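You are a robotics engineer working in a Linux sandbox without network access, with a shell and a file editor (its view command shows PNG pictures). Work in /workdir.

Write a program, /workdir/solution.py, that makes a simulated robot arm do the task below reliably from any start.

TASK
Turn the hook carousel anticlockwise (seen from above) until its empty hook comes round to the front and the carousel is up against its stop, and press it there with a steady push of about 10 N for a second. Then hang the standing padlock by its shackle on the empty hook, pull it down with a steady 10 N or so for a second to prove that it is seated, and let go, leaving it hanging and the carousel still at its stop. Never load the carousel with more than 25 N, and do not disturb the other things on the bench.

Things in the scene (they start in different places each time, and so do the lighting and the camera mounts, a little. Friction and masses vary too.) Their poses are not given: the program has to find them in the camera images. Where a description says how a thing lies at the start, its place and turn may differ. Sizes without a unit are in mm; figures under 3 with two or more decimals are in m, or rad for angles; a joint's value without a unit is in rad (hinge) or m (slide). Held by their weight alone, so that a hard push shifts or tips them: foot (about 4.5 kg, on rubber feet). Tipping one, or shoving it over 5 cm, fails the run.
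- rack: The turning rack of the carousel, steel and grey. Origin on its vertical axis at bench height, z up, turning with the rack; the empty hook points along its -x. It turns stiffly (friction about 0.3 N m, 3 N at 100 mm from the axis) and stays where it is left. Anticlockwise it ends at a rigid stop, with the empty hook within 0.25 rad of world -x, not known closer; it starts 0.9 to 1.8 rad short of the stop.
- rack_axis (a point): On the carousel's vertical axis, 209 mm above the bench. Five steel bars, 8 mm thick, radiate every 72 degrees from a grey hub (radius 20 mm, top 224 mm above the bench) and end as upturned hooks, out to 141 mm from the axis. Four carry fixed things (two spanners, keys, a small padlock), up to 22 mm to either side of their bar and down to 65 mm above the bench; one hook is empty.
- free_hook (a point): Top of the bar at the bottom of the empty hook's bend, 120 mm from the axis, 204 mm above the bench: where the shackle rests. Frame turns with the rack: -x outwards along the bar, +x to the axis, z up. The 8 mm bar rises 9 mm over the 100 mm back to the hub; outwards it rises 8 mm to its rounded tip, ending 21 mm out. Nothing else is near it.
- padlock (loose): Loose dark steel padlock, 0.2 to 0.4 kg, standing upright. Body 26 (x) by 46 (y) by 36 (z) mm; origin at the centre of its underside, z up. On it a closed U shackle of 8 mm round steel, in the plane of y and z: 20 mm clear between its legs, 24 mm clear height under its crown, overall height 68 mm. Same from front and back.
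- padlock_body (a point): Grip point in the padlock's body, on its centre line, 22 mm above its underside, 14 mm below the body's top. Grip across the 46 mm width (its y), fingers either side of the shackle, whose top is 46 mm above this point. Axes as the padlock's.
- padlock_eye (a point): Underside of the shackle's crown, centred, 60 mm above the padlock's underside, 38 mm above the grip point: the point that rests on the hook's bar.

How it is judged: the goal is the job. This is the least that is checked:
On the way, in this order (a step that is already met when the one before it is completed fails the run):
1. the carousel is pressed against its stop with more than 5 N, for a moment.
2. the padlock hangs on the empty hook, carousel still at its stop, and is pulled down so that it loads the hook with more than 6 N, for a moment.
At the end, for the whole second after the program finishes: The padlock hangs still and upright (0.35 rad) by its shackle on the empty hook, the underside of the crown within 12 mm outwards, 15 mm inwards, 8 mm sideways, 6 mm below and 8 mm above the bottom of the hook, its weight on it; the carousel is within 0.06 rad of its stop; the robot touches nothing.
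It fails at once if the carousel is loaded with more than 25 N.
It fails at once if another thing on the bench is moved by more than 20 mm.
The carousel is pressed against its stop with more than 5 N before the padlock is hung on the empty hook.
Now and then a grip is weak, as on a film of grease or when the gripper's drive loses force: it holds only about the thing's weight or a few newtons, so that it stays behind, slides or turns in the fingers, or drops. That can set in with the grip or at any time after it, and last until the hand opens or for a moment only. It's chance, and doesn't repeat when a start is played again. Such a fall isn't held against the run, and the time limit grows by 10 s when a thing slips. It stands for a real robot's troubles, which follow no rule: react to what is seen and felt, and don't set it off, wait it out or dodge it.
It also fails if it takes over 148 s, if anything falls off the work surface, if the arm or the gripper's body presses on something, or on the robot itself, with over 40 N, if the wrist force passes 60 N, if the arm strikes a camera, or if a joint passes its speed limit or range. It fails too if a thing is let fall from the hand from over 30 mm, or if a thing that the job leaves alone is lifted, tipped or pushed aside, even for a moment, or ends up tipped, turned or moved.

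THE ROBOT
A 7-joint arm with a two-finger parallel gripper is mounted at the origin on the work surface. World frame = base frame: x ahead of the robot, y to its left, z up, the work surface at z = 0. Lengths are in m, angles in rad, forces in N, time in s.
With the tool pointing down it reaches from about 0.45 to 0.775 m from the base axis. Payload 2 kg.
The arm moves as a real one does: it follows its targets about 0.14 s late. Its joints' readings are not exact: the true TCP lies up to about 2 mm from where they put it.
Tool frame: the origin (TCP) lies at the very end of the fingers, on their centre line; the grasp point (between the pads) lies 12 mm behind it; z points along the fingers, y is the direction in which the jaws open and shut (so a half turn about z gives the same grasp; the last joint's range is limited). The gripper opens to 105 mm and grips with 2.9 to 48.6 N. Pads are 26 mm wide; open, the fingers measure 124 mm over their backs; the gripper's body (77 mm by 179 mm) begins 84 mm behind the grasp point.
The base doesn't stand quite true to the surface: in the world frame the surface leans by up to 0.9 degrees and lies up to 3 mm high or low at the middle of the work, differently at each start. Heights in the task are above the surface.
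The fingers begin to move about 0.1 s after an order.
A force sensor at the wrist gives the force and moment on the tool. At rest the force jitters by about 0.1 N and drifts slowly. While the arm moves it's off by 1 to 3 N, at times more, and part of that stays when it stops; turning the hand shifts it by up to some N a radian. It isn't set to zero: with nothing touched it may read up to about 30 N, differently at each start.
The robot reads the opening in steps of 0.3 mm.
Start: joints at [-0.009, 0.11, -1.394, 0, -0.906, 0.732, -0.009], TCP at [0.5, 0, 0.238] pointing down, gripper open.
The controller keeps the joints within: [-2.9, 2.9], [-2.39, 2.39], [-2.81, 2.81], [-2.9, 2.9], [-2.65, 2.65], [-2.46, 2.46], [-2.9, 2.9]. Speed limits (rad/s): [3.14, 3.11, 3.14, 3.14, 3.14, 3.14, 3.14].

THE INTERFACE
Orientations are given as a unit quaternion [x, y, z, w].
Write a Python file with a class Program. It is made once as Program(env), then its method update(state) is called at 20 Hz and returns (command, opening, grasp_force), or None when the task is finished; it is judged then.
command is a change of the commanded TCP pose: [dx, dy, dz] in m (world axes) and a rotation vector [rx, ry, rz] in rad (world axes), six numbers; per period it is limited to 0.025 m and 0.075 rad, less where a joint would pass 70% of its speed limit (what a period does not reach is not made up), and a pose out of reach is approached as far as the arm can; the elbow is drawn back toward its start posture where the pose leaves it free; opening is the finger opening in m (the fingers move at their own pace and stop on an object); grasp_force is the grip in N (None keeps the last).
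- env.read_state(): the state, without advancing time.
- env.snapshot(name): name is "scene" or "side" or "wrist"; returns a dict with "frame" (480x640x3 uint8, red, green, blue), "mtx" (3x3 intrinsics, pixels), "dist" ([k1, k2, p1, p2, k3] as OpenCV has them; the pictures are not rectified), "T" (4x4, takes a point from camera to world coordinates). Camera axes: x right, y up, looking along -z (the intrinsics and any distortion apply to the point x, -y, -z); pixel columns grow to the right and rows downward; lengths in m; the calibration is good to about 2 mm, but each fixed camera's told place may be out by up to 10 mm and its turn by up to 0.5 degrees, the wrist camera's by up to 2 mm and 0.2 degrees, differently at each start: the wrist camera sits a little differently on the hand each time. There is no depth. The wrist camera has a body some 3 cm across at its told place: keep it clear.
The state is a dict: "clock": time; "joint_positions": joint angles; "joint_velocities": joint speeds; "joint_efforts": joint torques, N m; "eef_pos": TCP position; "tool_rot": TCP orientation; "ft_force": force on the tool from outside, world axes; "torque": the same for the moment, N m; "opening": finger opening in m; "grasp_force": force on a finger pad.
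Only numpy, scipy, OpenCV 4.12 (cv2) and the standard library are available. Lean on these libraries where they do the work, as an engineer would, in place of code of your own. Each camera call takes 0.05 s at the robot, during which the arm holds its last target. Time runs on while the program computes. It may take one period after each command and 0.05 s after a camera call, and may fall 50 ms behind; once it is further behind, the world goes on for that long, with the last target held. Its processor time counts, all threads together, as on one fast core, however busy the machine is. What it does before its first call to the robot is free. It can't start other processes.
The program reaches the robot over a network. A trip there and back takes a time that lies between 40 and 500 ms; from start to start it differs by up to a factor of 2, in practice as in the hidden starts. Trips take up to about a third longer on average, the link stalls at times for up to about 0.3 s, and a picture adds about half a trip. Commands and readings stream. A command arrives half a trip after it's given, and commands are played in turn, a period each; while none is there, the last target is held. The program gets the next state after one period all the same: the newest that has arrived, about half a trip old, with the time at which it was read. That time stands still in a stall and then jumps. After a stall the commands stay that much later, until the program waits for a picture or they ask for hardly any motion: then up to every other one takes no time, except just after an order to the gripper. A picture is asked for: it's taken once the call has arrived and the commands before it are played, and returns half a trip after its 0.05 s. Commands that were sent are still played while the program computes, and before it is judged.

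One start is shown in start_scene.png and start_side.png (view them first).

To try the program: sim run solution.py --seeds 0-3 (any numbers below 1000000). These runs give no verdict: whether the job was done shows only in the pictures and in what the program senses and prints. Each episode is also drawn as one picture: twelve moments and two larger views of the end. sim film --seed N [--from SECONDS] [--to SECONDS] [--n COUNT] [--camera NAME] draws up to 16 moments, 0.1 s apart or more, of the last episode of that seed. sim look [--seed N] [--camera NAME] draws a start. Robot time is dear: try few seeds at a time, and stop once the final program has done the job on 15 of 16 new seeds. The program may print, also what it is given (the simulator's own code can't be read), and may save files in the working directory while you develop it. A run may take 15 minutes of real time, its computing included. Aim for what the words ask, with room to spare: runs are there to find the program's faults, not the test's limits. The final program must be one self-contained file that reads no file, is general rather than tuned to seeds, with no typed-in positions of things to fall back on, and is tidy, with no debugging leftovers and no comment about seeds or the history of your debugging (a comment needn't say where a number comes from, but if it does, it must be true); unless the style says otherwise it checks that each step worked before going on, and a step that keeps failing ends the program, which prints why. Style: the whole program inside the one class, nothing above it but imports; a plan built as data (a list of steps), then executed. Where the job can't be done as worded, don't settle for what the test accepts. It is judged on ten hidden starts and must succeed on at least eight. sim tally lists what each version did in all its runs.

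View /workdir/start_scene.png

View /workdir/start_side.png

```bash
cd /workdir; ls -la; sim --help; sim run --help; sim film --help; sim look --help; nproc; python3 -V
```

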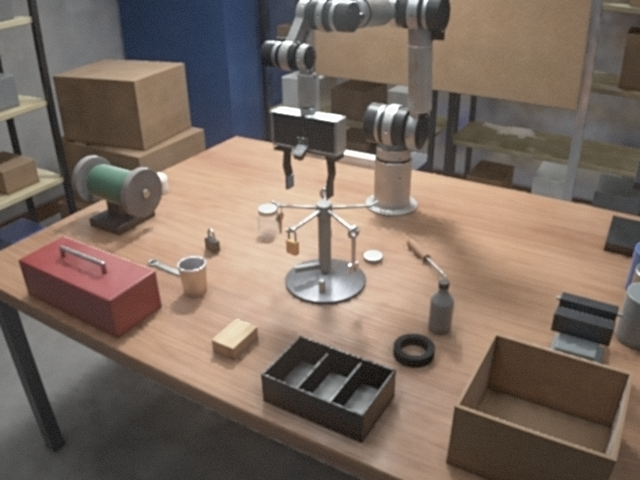

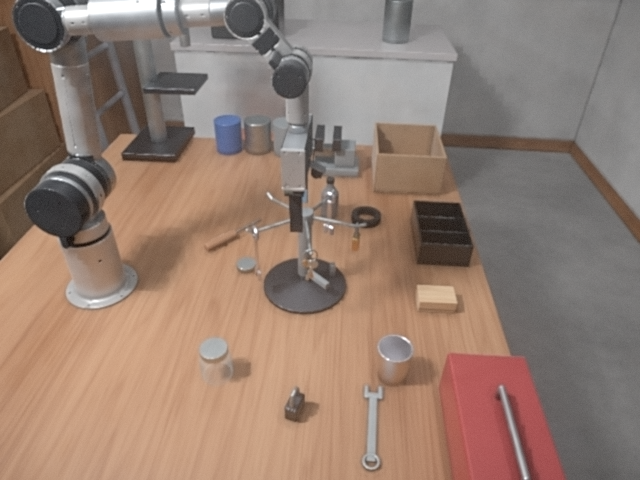

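```text
total 820
drwxr-xr-x  3 agent agent   4096 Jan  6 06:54 .
drwxr-xr-x 23 root  root    4096 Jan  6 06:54 ..
drwxr-xr-x  2 agent agent   4096 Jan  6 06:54 pics
-rw-r--r--  1 agent agent 432041 Jan  1  1970 start_scene.png
-rw-r--r--  1 agent agent 390422 Jan  1  1970 start_side.png
usage: sim [-h] {run,look,film,tally} ...

positional arguments:
  {run,look,film,tally}

options:
  -h, --help            show this help message and exit
usage: sim run [-h] [--seeds SEEDS] [--film] program

positional arguments:
  program

options:
  -h, --help     show this help message and exit
  --seeds SEEDS
  --film
usage: sim film [-h] [--seed SEED] [--from START] [--to STOP] [--n N]
                [--camera CAMERA]

options:
  -h, --help       show this help message and exit
  --seed SEED
  --from START
  --to STOP
  --n N
  --camera CAMERA
usage: sim look [-h] [--seed SEED] [--camera CAMERA]

options:
  -h, --help       show this help message and exit
  --seed SEED
  --camera CAMERA
4
Python 3.13.15
```

```bash
cd /workdir; for s in 1 2 3; do sim look --seed $s; done; sim look --seed 1 --camera wrist; ls -la pics; python3 -c "import matplotlib; print(matplotlib.__version__)"; pip list 2>/dev/null
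```

```text
picture: /workdir/pics/look_1.png
picture: /workdir/pics/look_2.png
picture: /workdir/pics/look_3.png
picture: /workdir/pics/look_4.png
total 1684
drwxr-xr-x 2 agent agent   4096 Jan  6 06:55 .
drwxr-xr-x 3 agent agent   4096 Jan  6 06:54 ..
-rw-r--r-- 1 agent agent 432331 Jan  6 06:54 look_1.png
-rw-r--r-- 1 agent agent 429811 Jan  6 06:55 look_2.png
-rw-r--r-- 1 agent agent 423788 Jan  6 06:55 look_3.png
-rw-r--r-- 1 agent agent 423501 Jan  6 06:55 look_4.png
Traceback (most recent call last):
  File "<string>", line 1, in <module>
    import matplotlib; print(matplotlib.__version__)
    ^^^^^^^^^^^^^^^^^
ModuleNotFoundError: No module named 'matplotlib'
```

View /workdir/pics/look_1.png

View /workdir/pics/look_2.png

View /workdir/pics/look_3.png

View /workdir/pics/look_4.png

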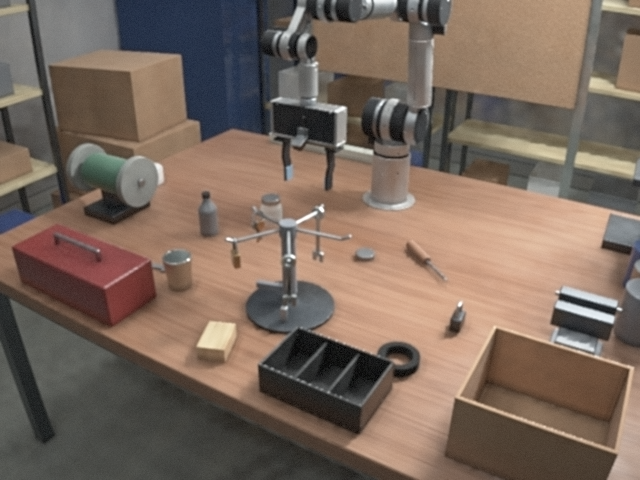

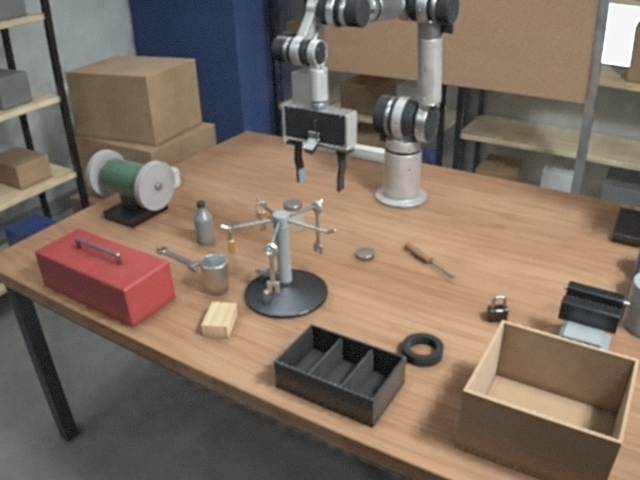

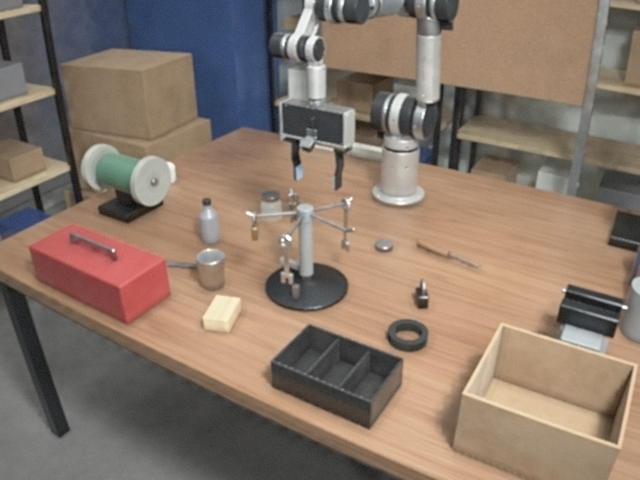

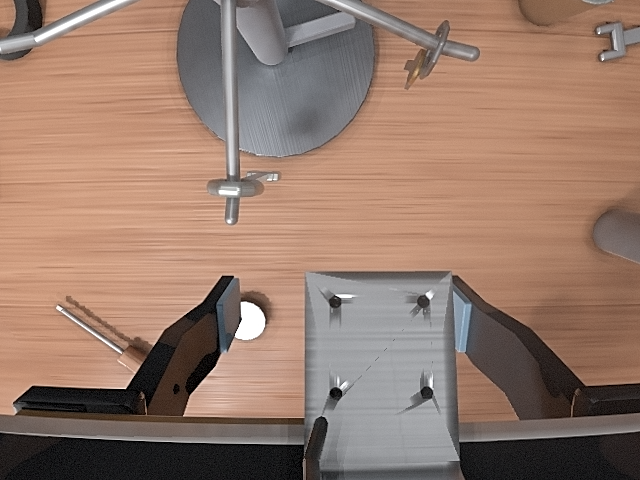

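```bash
mkdir -p /workdir/dev/data; cd /workdir; cat > dev/probe1.py <<'E'
import numpy as np, pickle, time, cv2
from scipy.spatial.transform import Rotation as R
class Program:
    def __init__(s, env):
        s.env=env; s.log=[]; s.shots=[]; s.g=s.run(); s.cmd=None
    def snap(s,n):
        t0=s.env.read_state()['clock']
        d=s.env.snapshot(n); st=s.env.read_state()
        s.shots.append((n,d,st)); print(n,t0,st['clock'])
    def move(s,p,v=0.25):
        p=np.array(p); p0=s.cmd.copy(); n=int(np.linalg.norm(p-p0)/v*1.5/0.05)+4
        for i in range(1,n+1):
            u=i/n; q=p0+(p-p0)*(3*u*u-2*u**3); d=q-s.cmd; s.cmd=q
            yield np.r_[d,0,0,0]
        for i in range(14): yield np.zeros(6)
    def run(s):
        s.cmd=np.array(s.st['eef_pos']); print(s.st)
        for n in ('scene','side','wrist'): s.snap(n)
        for p in ([.5,0,.36],[.58,0,.36],[.55,.28,.33],[.55,-.28,.33]):
            yield from s.move(p)
            s.snap('wrist')
        for n in ('scene','side'): s.snap(n)
        pickle.dump((s.shots,s.log),open('/workdir/dev/data/p1_%d.pkl'%int(time.time()*10),'wb'))
    def update(s,st):
        s.st=st
        try: c=next(s.g)
        except StopIteration: return None
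        s.log.append((st,s.cmd.copy()))
        return c,0.105,20
E
sim run dev/probe1.py --seeds 0-1; ls dev/data pics
```

```text
seed 0: ran (16.02 s)
  peaks (forces smoothed over 0.04 s; joint_speed as a share of its limit): {'wrist_N': 0.72, 'joint_speed': 0.17}
  printed:
    {'clock': 0.0, 'joint_positions': array([-8.91359672e-03,  1.10646319e-01, -1.39452162e+00,  8.54324715e-05,
           -9.06104798e-01,  7.31652839e-01, -8.86326678e-03]), 'joint_velocities': array([-1.52257976e-03, -6.59853981e-04, -1.82922746e-03,  4.54617357e-05,
            1.11634715e-03,  2.27287218e-03,  3.36055584e-04]), 'joint_efforts': array([-1.82176835e-01, -3.04784862e+01,  1.76245287e+01, -5.64595698e-01,
            1.48001223e+00, -1.56858940e-02,  3.72918692e-03]), 'eef_pos': array([4.99750514e-01, 4.09585209e-05, 2.37896312e-01]), 'tool_rot': array([ 2.23351722e-05,  9.99999777e-01,  4.85444241e-05, -6.66054890e-04]), 'ft_force': array([ 2.53131926,  4.87314723, -8.16302859]), 'torque': array([ 0.23851895, -0.11003519,  0.0057737 ]), 'grasp_force': 0.0, 'opening': 0.10521599999999999}
    scene 0.0 0.3917
    side 0.3917 0.9333
    wrist 0.9333 1.475
    wrist 3.0667 3.6417
    wrist 4.975 5.5583
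    wrist 8.1083 8.6667
    wrist 12.9083 13.4583
    scene 13.4583 14.0083
    side 14.0083 14.5417
seed 1: ran (16.52 s)
  peaks (forces smoothed over 0.04 s; joint_speed as a share of its limit): {'wrist_N': 0.72, 'joint_speed': 0.17}
  printed:
    {'clock': 0.0, 'joint_positions': array([-8.89497018e-03,  1.10655750e-01, -1.39455513e+00,  5.71892986e-05,
           -9.06103960e-01,  7.31722014e-01, -8.91003273e-03]), 'joint_velocities': array([-1.29062762e-03, -6.85632837e-05,  1.03990005e-03,  1.35306094e-03,
            1.43181841e-03,  8.84441530e-04,  7.53965177e-04]), 'joint_efforts': array([-3.15275197e-02, -2.99775752e+01,  1.76546891e+01, -5.25908713e-01,
            1.52622697e+00, -3.72113615e-02,  3.48510124e-03]), 'eef_pos': array([4.99714904e-01, 3.88564794e-05, 2.37876476e-01]), 'tool_rot': array([-9.42592327e-06,  9.99999739e-01,  3.49590720e-05, -7.21815125e-04]), 'ft_force': array([ 0.72788915, -4.64004407, -2.10479435]), 'torque': array([-0.02937143, -0.04784469,  0.07365883]), 'grasp_force': 0.0, 'opening': 0.10521599999999999}
    scene 0.0 0.425
    side 0.425 1.0167
    wrist 1.0167 1.6167
    wrist 3.2167 3.8417
    wrist 5.2 5.8083
    wrist 8.35 8.95
    wrist 13.2167 13.8417
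    scene 13.8417 14.45
    side 14.45 15.0417
seed 0 drawn, picture: /workdir/pics/film_2_0.png
seed 1 drawn, picture: /workdir/pics/film_2_1.png
2 run
dev/data:
p1_17992185781.pkl
p1_17992185785.pkl

pics:
film_2_0.png
film_2_1.png
look_1.png
look_2.png
look_3.png
look_4.png
```

```bash
cd /workdir/dev; cat > v1.py <<'E'
import pickle,glob,numpy as np,cv2
from scipy.spatial.transform import Rotation as R
np.set_printoptions(precision=4,suppress=True,linewidth=160)
for k,f in enumerate(sorted(glob.glob('data/p1_*'))):
    shots,log=pickle.load(open(f,'rb'))
    for n,d,st in shots:
        if n=='wrist':
            H=np.eye(4);H[:3,:3]=R.from_quat(st['tool_rot']).as_matrix();H[:3,3]=st['eef_pos']
            print(n,st['eef_pos'],(np.linalg.inv(H)@d['T'])[:3].ravel())
    for n,d,st in shots[:3]: print(n,d['mtx'].ravel(),d['dist'],'\n',d['T'])
    ims=[d['frame'][...,::-1] for n,d,st in shots[3:7]]
    cv2.imwrite(f'w{k}.png',np.vstack([np.hstack(ims[:2]),np.hstack(ims[2:])]))
    if k==0:
        for st,c in log[:80]: print(round(st['clock'],3),st['eef_pos'],c,st['ft_force'])
E
python3 v1.py
```

View /workdir/dev/w0.png

View /workdir/dev/w1.png

View /workdir/pics/film_2_0.png

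```text
wrist [0.4997 0.0001 0.2379] [ 0.0003 -0.966  -0.2587 -0.0771 -1.     -0.0002 -0.0001  0.0126  0.0001  0.2587 -0.966  -0.1773]
wrist [0.4999 0.     0.3605] [ 0.0002 -0.966  -0.2584 -0.0772 -1.     -0.0002 -0.0001  0.0126  0.0001  0.2584 -0.966  -0.1773]
wrist [ 0.5807 -0.0007  0.3606] [ 0.0002 -0.9659 -0.259  -0.077  -1.     -0.0001 -0.0001  0.0126  0.0001  0.259  -0.9659 -0.1772]
wrist [0.5506 0.2799 0.331 ] [ 0.0004 -0.9659 -0.2588 -0.0772 -1.     -0.0004 -0.0001  0.0125  0.      0.2588 -0.9659 -0.1772]
wrist [ 0.5506 -0.2799  0.3309] [ 0.0002 -0.9659 -0.2588 -0.0771 -1.     -0.0002 -0.0002  0.0126  0.0002  0.2588 -0.9659 -0.1772]
scene [584.7091   0.     323.6922   0.     584.7091 233.1089   0.       0.       1.    ] [-0.157  0.     0.     0.     0.   ] 
 [[-0.5068 -0.3944  0.7666  1.6178]
 [ 0.862  -0.2458  0.4434  0.6875]
 [ 0.0136  0.8855  0.4645  0.783 ]
 [ 0.      0.      0.      1.    ]]
side [486.1665   0.     321.3531   0.     486.1665 239.7781   0.       0.       1.    ] [-0.0434  0.      0.      0.      0.    ] 
 [[ 0.9979 -0.0031  0.0653  0.6162]
 [ 0.054   0.6011 -0.7974 -0.8622]
 [-0.0368  0.7992  0.5999  0.8234]
 [ 0.      0.      0.      1.    ]]
wrist [361.9419   0.     319.0039   0.     361.9419 243.2754   0.       0.       1.    ] [-0.0652  0.      0.      0.      0.    ] 
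 [[-0.0002  0.9656  0.26    0.5771]
 [-1.     -0.0002 -0.0002  0.0126]
 [-0.0002 -0.26    0.9656  0.4151]
 [ 0.      0.      0.      1.    ]]
0.0 [0.4997 0.     0.2379] [0.4997 0.     0.239 ] [ 0.7279 -4.64   -2.1048]
1.667 [0.4997 0.     0.2379] [0.4997 0.     0.2421] [ 0.8455 -4.6771 -2.0501]
1.717 [0.4997 0.0001 0.2379] [0.4997 0.     0.2469] [ 0.7797 -4.6267 -1.9774]
1.767 [0.4997 0.0001 0.2379] [0.4998 0.     0.2533] [ 0.896  -4.6154 -2.0743]
1.825 [0.4997 0.     0.2379] [0.4998 0.     0.2609] [ 0.5931 -4.5729 -2.234 ]
1.875 [0.4997 0.0001 0.2379] [0.4998 0.     0.2695] [ 1.0035 -4.6844 -2.2915]
1.917 [0.4997 0.     0.2379] [0.4998 0.     0.2789] [ 0.544  -4.5824 -2.317 ]
1.967 [0.4997 0.     0.2379] [0.4998 0.     0.2888] [ 0.6218 -4.603  -2.0812]
2.017 [0.4997 0.0001 0.2379] [0.4999 0.     0.2989] [ 0.7553 -4.5103 -1.9645]
2.067 [0.4997 0.0001 0.2379] [0.4999 0.     0.3091] [ 0.4638 -4.5264 -2.0867]
2.117 [0.4997 0.     0.238 ] [0.4999 0.     0.319 ] [ 0.7469 -4.6109 -2.1556]
2.167 [0.4997 0.0001 0.2385] [0.4999 0.     0.3283] [ 1.01   -4.4317 -2.9878]
2.217 [0.4996 0.     0.2408] [0.4999 0.     0.337 ] [ 1.1116 -4.7667 -3.2318]
2.267 [0.4994 0.0001 0.2451] [0.5    0.     0.3446] [ 1.1893 -4.6238 -2.5142]
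2.317 [0.4995 0.0001 0.2513] [0.5   0.    0.351] [ 1.3178 -4.242  -2.4346]
2.358 [0.4998 0.0001 0.2575] [0.5    0.     0.3558] [ 0.7349 -4.5625 -2.0089]
2.425 [0.5004 0.     0.2683] [0.5    0.     0.3589] [ 0.9095 -4.9466 -2.4741]
2.458 [0.5005 0.     0.2741] [0.5  0.   0.36] [ 0.6896 -4.6091 -2.4843]
2.517 [0.5005 0.     0.2848] [0.5  0.   0.36] [ 0.573  -4.4504 -1.7683]
2.575 [0.5006 0.     0.2965] [0.5  0.   0.36] [ 0.9349 -3.9149 -2.627 ]
2.617 [0.5007 0.     0.3053] [0.5  0.   0.36] [ 1.2481 -4.3937 -1.2937]
2.658 [0.5007 0.     0.3141] [0.5  0.   0.36] [ 0.9662 -4.5979 -1.3468]
2.717 [0.5008 0.     0.3265] [0.5  0.   0.36] [ 0.9086 -5.1222 -1.5017]
2.767 [0.5008 0.     0.3362] [0.5  0.   0.36] [ 0.2922 -4.532  -1.311 ]
2.817 [0.5009 0.     0.3447] [0.5  0.   0.36] [ 0.3112 -4.9099 -0.9649]
2.867 [0.5009 0.     0.3517] [0.5  0.   0.36] [ 0.7516 -4.0206 -1.687 ]
2.917 [0.5009 0.     0.3572] [0.5  0.   0.36] [ 0.5141 -4.671  -1.4359]
2.975 [0.501 0.    0.361] [0.5  0.   0.36] [ 0.2021 -4.5716 -1.6488]
3.017 [0.5009 0.     0.3622] [0.5  0.   0.36] [ 0.8557 -4.4798 -1.8091]
3.075 [0.5006 0.     0.3622] [0.5  0.   0.36] [ 0.7018 -4.6619 -1.9683]
3.125 [0.5003 0.     0.3617] [0.5  0.   0.36] [ 0.6756 -4.6518 -1.9644]
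3.175 [0.5001 0.0001 0.3611] [0.5  0.   0.36] [ 0.8673 -4.5729 -2.2187]
3.217 [0.5    0.0001 0.3608] [0.5013 0.     0.36  ] [ 0.9584 -4.4615 -2.1304]
3.892 [0.4999 0.     0.3605] [0.5051 0.     0.36  ] [ 0.9748 -4.6254 -2.1318]
3.942 [0.4999 0.     0.3605] [0.5108 0.     0.36  ] [ 0.8805 -4.5011 -2.1714]
3.992 [0.4999 0.     0.3605] [0.5181 0.     0.36  ] [ 0.8032 -4.5138 -2.1288]
4.042 [0.4999 0.0001 0.3605] [0.5264 0.     0.36  ] [ 0.6828 -4.4057 -2.0769]
4.092 [0.4999 0.     0.3605] [0.5354 0.     0.36  ] [ 0.7437 -4.2994 -2.1862]
4.142 [0.4999 0.     0.3605] [0.5446 0.     0.36  ] [ 0.7707 -4.3491 -2.1309]
4.192 [0.4999 0.     0.3605] [0.5536 0.     0.36  ] [ 0.6875 -4.5472 -2.0851]
4.242 [0.4999 0.     0.3605] [0.5619 0.     0.36  ] [ 0.8374 -4.3138 -2.0252]
4.292 [0.4999 0.     0.3605] [0.5692 0.     0.36  ] [ 0.481  -4.3979 -2.304 ]
4.342 [0.5001 0.     0.3605] [0.5749 0.     0.36  ] [ 0.5384 -4.6021 -2.1988]
4.383 [0.5009 0.     0.3607] [0.5787 0.     0.36  ] [ 0.0652 -4.3463 -2.0091]
4.433 [ 0.5041 -0.      0.361 ] [0.58 0.   0.36] [ 0.0214 -4.7387 -1.8085]
4.492 [ 0.5105 -0.0001  0.3613] [0.58 0.   0.36] [ 0.1565 -4.0531 -1.7071]
4.542 [ 0.5174 -0.0001  0.3614] [0.58 0.   0.36] [ 0.6324 -4.5499 -1.6297]
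4.6 [ 0.5266 -0.0002  0.3611] [0.58 0.   0.36] [ 1.0757 -4.8448 -1.6823]
4.65 [ 0.5352 -0.0003  0.3609] [0.58 0.   0.36] [ 1.2166 -5.2139 -1.7841]
4.692 [ 0.5426 -0.0003  0.3607] [0.58 0.   0.36] [ 1.2098 -5.3135 -2.6111]
4.742 [ 0.5514 -0.0004  0.3603] [0.58 0.   0.36] [ 1.5419 -4.6542 -2.0523]
4.783 [ 0.5583 -0.0005  0.3601] [0.58 0.   0.36] [ 1.0998 -4.8364 -2.3469]
4.842 [ 0.5668 -0.0005  0.3596] [0.58 0.   0.36] [ 1.4195 -4.4793 -2.1505]
4.892 [ 0.5727 -0.0006  0.3593] [0.58 0.   0.36] [ 1.4622 -4.5111 -2.3361]
4.95 [ 0.5771 -0.0007  0.3589] [0.58 0.   0.36] [ 1.1964 -5.0055 -2.275 ]
4.983 [ 0.5785 -0.0007  0.3589] [0.58 0.   0.36] [ 0.8876 -5.1428 -1.9798]
5.042 [ 0.5794 -0.0007  0.3592] [0.58 0.   0.36] [ 0.7444 -4.5032 -2.0007]
5.092 [ 0.5796 -0.0007  0.3598] [0.58 0.   0.36] [ 0.4513 -4.6028 -1.6454]
5.15 [ 0.5798 -0.0007  0.3601] [0.58 0.   0.36] [ 0.6973 -4.5639 -1.7319]
5.2 [ 0.5799 -0.0007  0.3601] [0.5799 0.0006 0.3599] [ 0.7293 -4.4397 -2.2061]
5.85 [ 0.5807 -0.0007  0.3606] [0.5797 0.0024 0.3597] [ 0.6473 -4.5294 -2.018 ]
5.892 [ 0.5807 -0.0005  0.3606] [0.5794 0.0052 0.3594] [ 0.4873 -4.4578 -2.2548]
5.958 [ 0.5807 -0.0002  0.3606] [0.579  0.0091 0.359 ] [ 0.6412 -4.4682 -2.046 ]
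6.008 [0.5807 0.     0.3606] [0.5785 0.014  0.3585] [ 0.5998 -4.4286 -2.1443]
6.05 [0.5807 0.0001 0.3606] [0.5779 0.0197 0.3579] [ 0.6675 -4.344  -2.0562]
6.1 [0.5807 0.0001 0.3606] [0.5772 0.0263 0.3572] [ 0.4866 -4.4642 -1.788 ]
6.158 [0.5807 0.0001 0.3605] [0.5764 0.0336 0.3564] [ 0.8671 -4.6341 -2.1052]
6.208 [0.5807 0.0001 0.3606] [0.5755 0.0416 0.3555] [ 0.702  -4.5653 -1.9181]
6.233 [0.5807 0.0002 0.3606] [0.5746 0.0503 0.3546] [ 0.7508 -4.5021 -2.2665]
6.3 [0.5808 0.0004 0.3606] [0.5736 0.0595 0.3536] [ 0.7475 -4.8369 -2.2017]
6.35 [0.5808 0.0013 0.3607] [0.5726 0.0693 0.3526] [ 0.6129 -5.068  -2.6446]
6.4 [0.5806 0.003  0.3609] [0.5715 0.0794 0.3515] [ 0.8176 -4.7228 -1.791 ]
6.45 [0.58   0.0055 0.3607] [0.5704 0.0899 0.3504] [ 1.0646 -5.1221 -2.2556]
6.5 [0.5791 0.009  0.3603] [0.5692 0.1007 0.3492] [ 0.9687 -5.286  -2.2488]
6.55 [0.5781 0.0133 0.3597] [0.568  0.1118 0.348 ] [ 0.4783 -4.5023 -1.7342]
6.608 [0.5776 0.0195 0.3589] [0.5668 0.123  0.3468] [ 0.6248 -4.9178 -2.4996]
6.65 [0.5773 0.0247 0.3583] [0.5656 0.1343 0.3456] [ 0.735  -5.3411 -2.0832]
6.7 [0.5767 0.0318 0.3575] [0.5644 0.1457 0.3444] [ 0.0286 -6.0516 -1.7601]
6.75 [0.576  0.0396 0.3566] [0.5632 0.157  0.3432] [ 1.1399 -4.8814 -1.8302]
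6.792 [0.5753 0.0467 0.3559] [0.562  0.1682 0.342 ] [ 0.5641 -4.8874 -2.7023]
wrist [0.4997 0.0001 0.2379] [ 0.0003 -0.966  -0.2587 -0.0771 -1.     -0.0002 -0.0002  0.0126  0.0001  0.2587 -0.966  -0.1773]
wrist [0.4999 0.0001 0.3605] [ 0.0003 -0.9661 -0.2583 -0.0772 -1.     -0.0002 -0.0001  0.0126  0.0001  0.2583 -0.9661 -0.1773]
wrist [ 0.5807 -0.0007  0.3605] [ 0.0002 -0.9659 -0.259  -0.0771 -1.     -0.0001 -0.0002  0.0126  0.0001  0.259  -0.9659 -0.1772]
wrist [0.5505 0.2798 0.3309] [ 0.0004 -0.9659 -0.2588 -0.0771 -1.     -0.0003 -0.0001  0.0125  0.      0.2588 -0.9659 -0.1772]
wrist [ 0.5506 -0.2799  0.3309] [ 0.0002 -0.966  -0.2587 -0.0771 -1.     -0.0002 -0.0002  0.0126  0.0001  0.2587 -0.966  -0.1772]
scene [584.7091   0.     323.6922   0.     584.7091 233.1089   0.       0.       1.    ] [-0.157  0.     0.     0.     0.   ] 
 [[-0.5222 -0.4089  0.7484  1.6033]
 [ 0.8526 -0.2696  0.4476  0.7023]
 [ 0.0187  0.8718  0.4894  0.8456]
 [ 0.      0.      0.      1.    ]]
side [486.1665   0.     321.3531   0.     486.1665 239.7781   0.       0.       1.    ] [-0.0434  0.      0.      0.      0.    ] 
 [[ 0.9971 -0.0485  0.0592  0.6069]
 [ 0.0764  0.5783 -0.8122 -0.8838]
 [ 0.0051  0.8143  0.5804  0.8027]
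 [ 0.      0.      0.      1.    ]]
wrist [361.9419   0.     319.0039   0.     361.9419 243.2754   0.       0.       1.    ] [-0.0652  0.      0.      0.      0.    ] 
 [[-0.0002  0.9656  0.26    0.5771]
 [-1.     -0.0002 -0.0002  0.0126]
 [-0.0002 -0.26    0.9656  0.4151]
 [ 0.      0.      0.      1.    ]]
```

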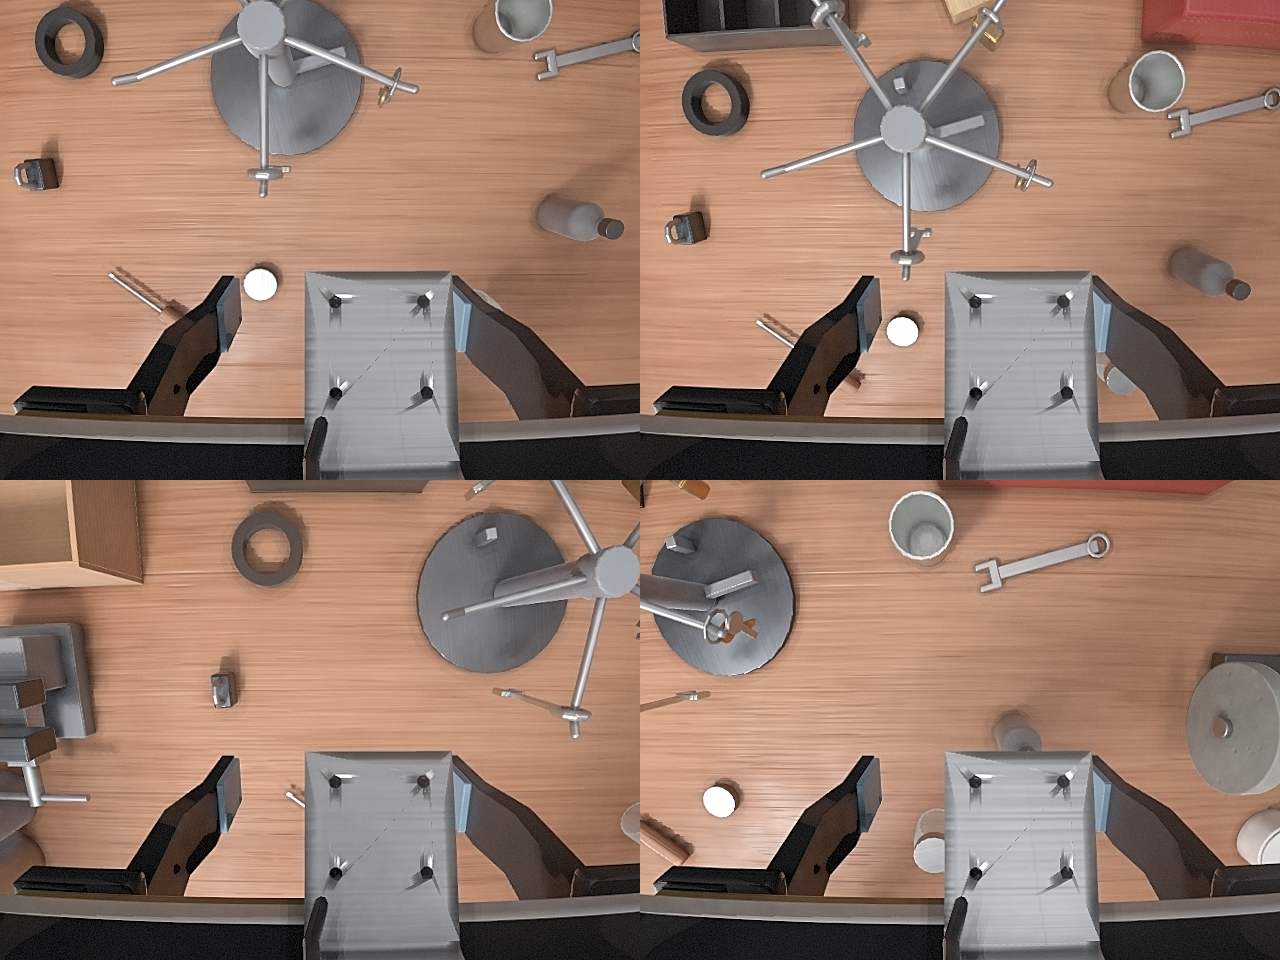

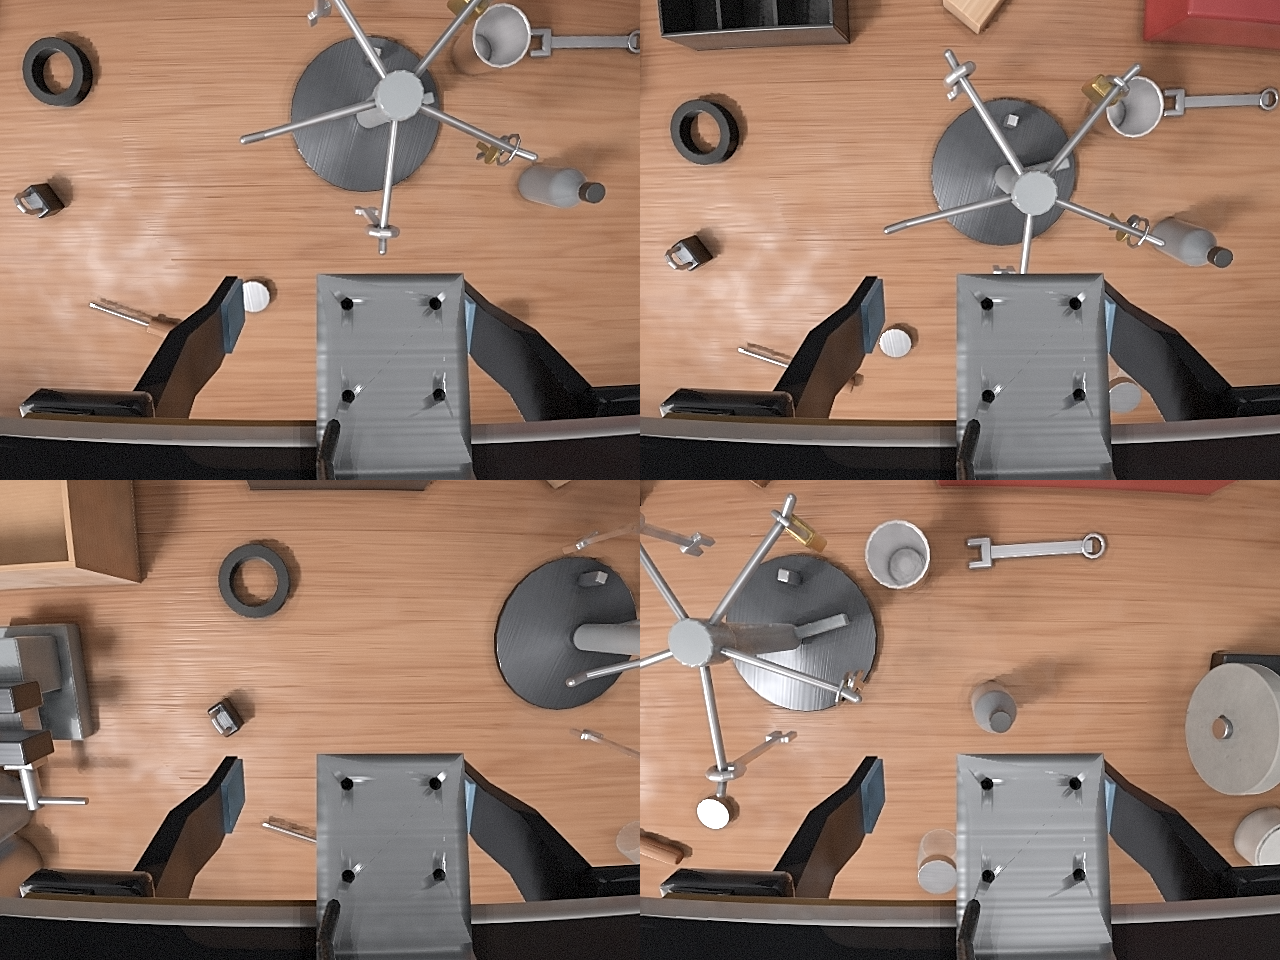

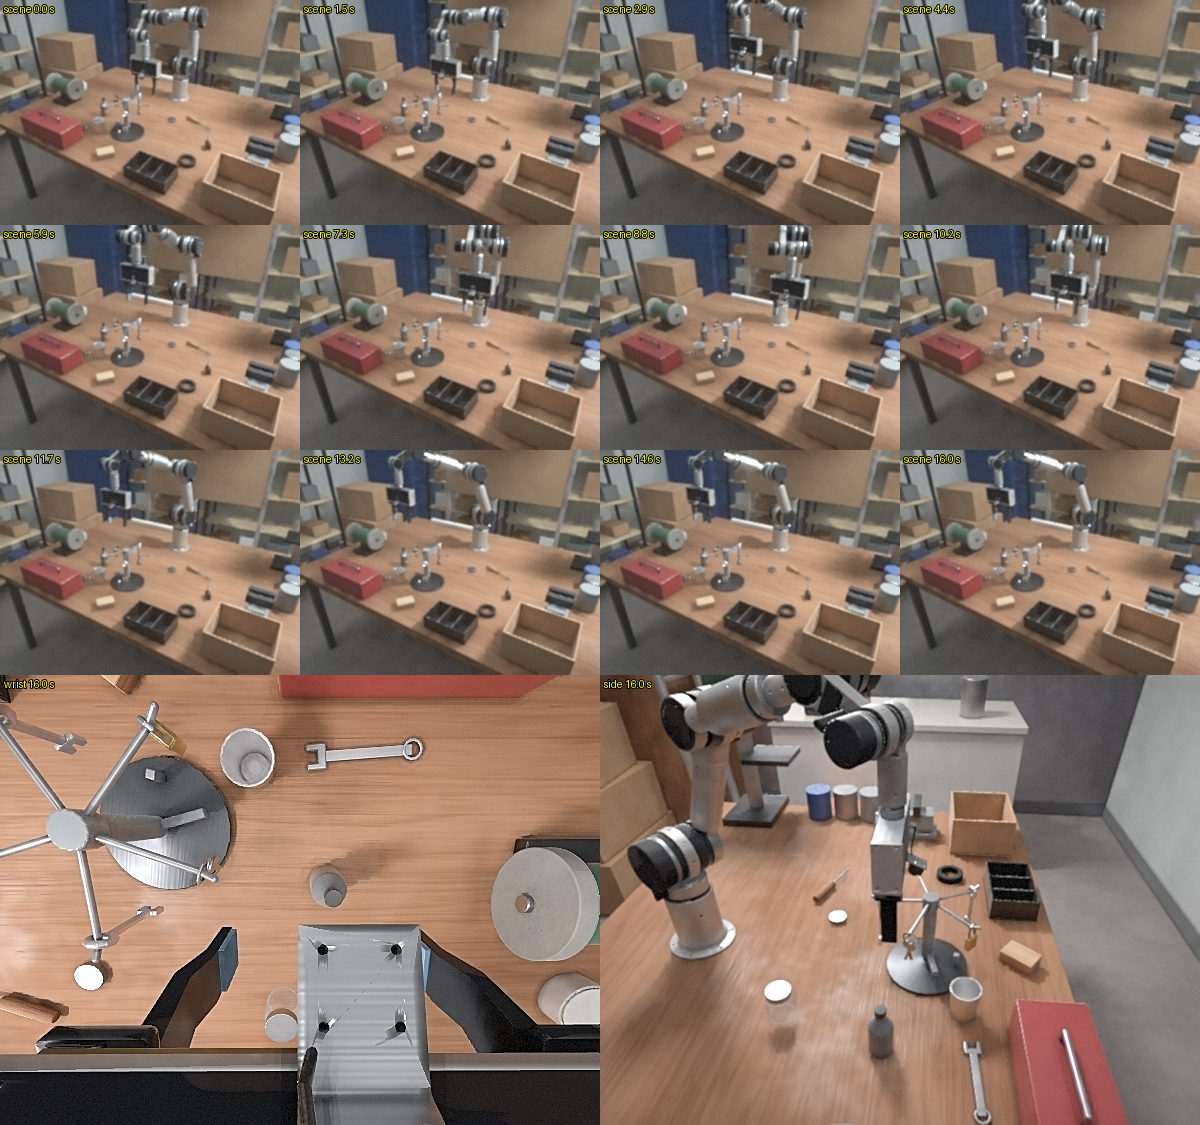

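```bash
cd /workdir; for s in 4 5 6 7 8 9 10 11 12 13 14 15; do sim look --seed $s --camera side; done >/dev/null; python3 -c "
import cv2,numpy as np
ims=[cv2.imread(f'pics/look_{i}.png')[100:480,60:560] for i in range(5,17)]
cv2.imwrite('dev/m.png',np.vstack([np.hstack(ims[i*4:i*4+4]) for i in range(3)]))
a=cv2.imread('dev/w0.png');b=cv2.imread('dev/w1.png')
z=lambda im,x,y,h:cv2.resize(im[y-h:y+h,x-h:x+h],(480,480),interpolation=cv2.INTER_CUBIC)
cv2.imwrite('dev/z.png',np.vstack([np.hstack([z(a,222,688,40),z(a,686,228,40),z(a,920,135,90)]),np.hstack([z(b,225,717,40),z(b,688,252,40),z(b,1010,175,90)])]))
"
```

View /workdir/dev/m.png

View /workdir/dev/z.png

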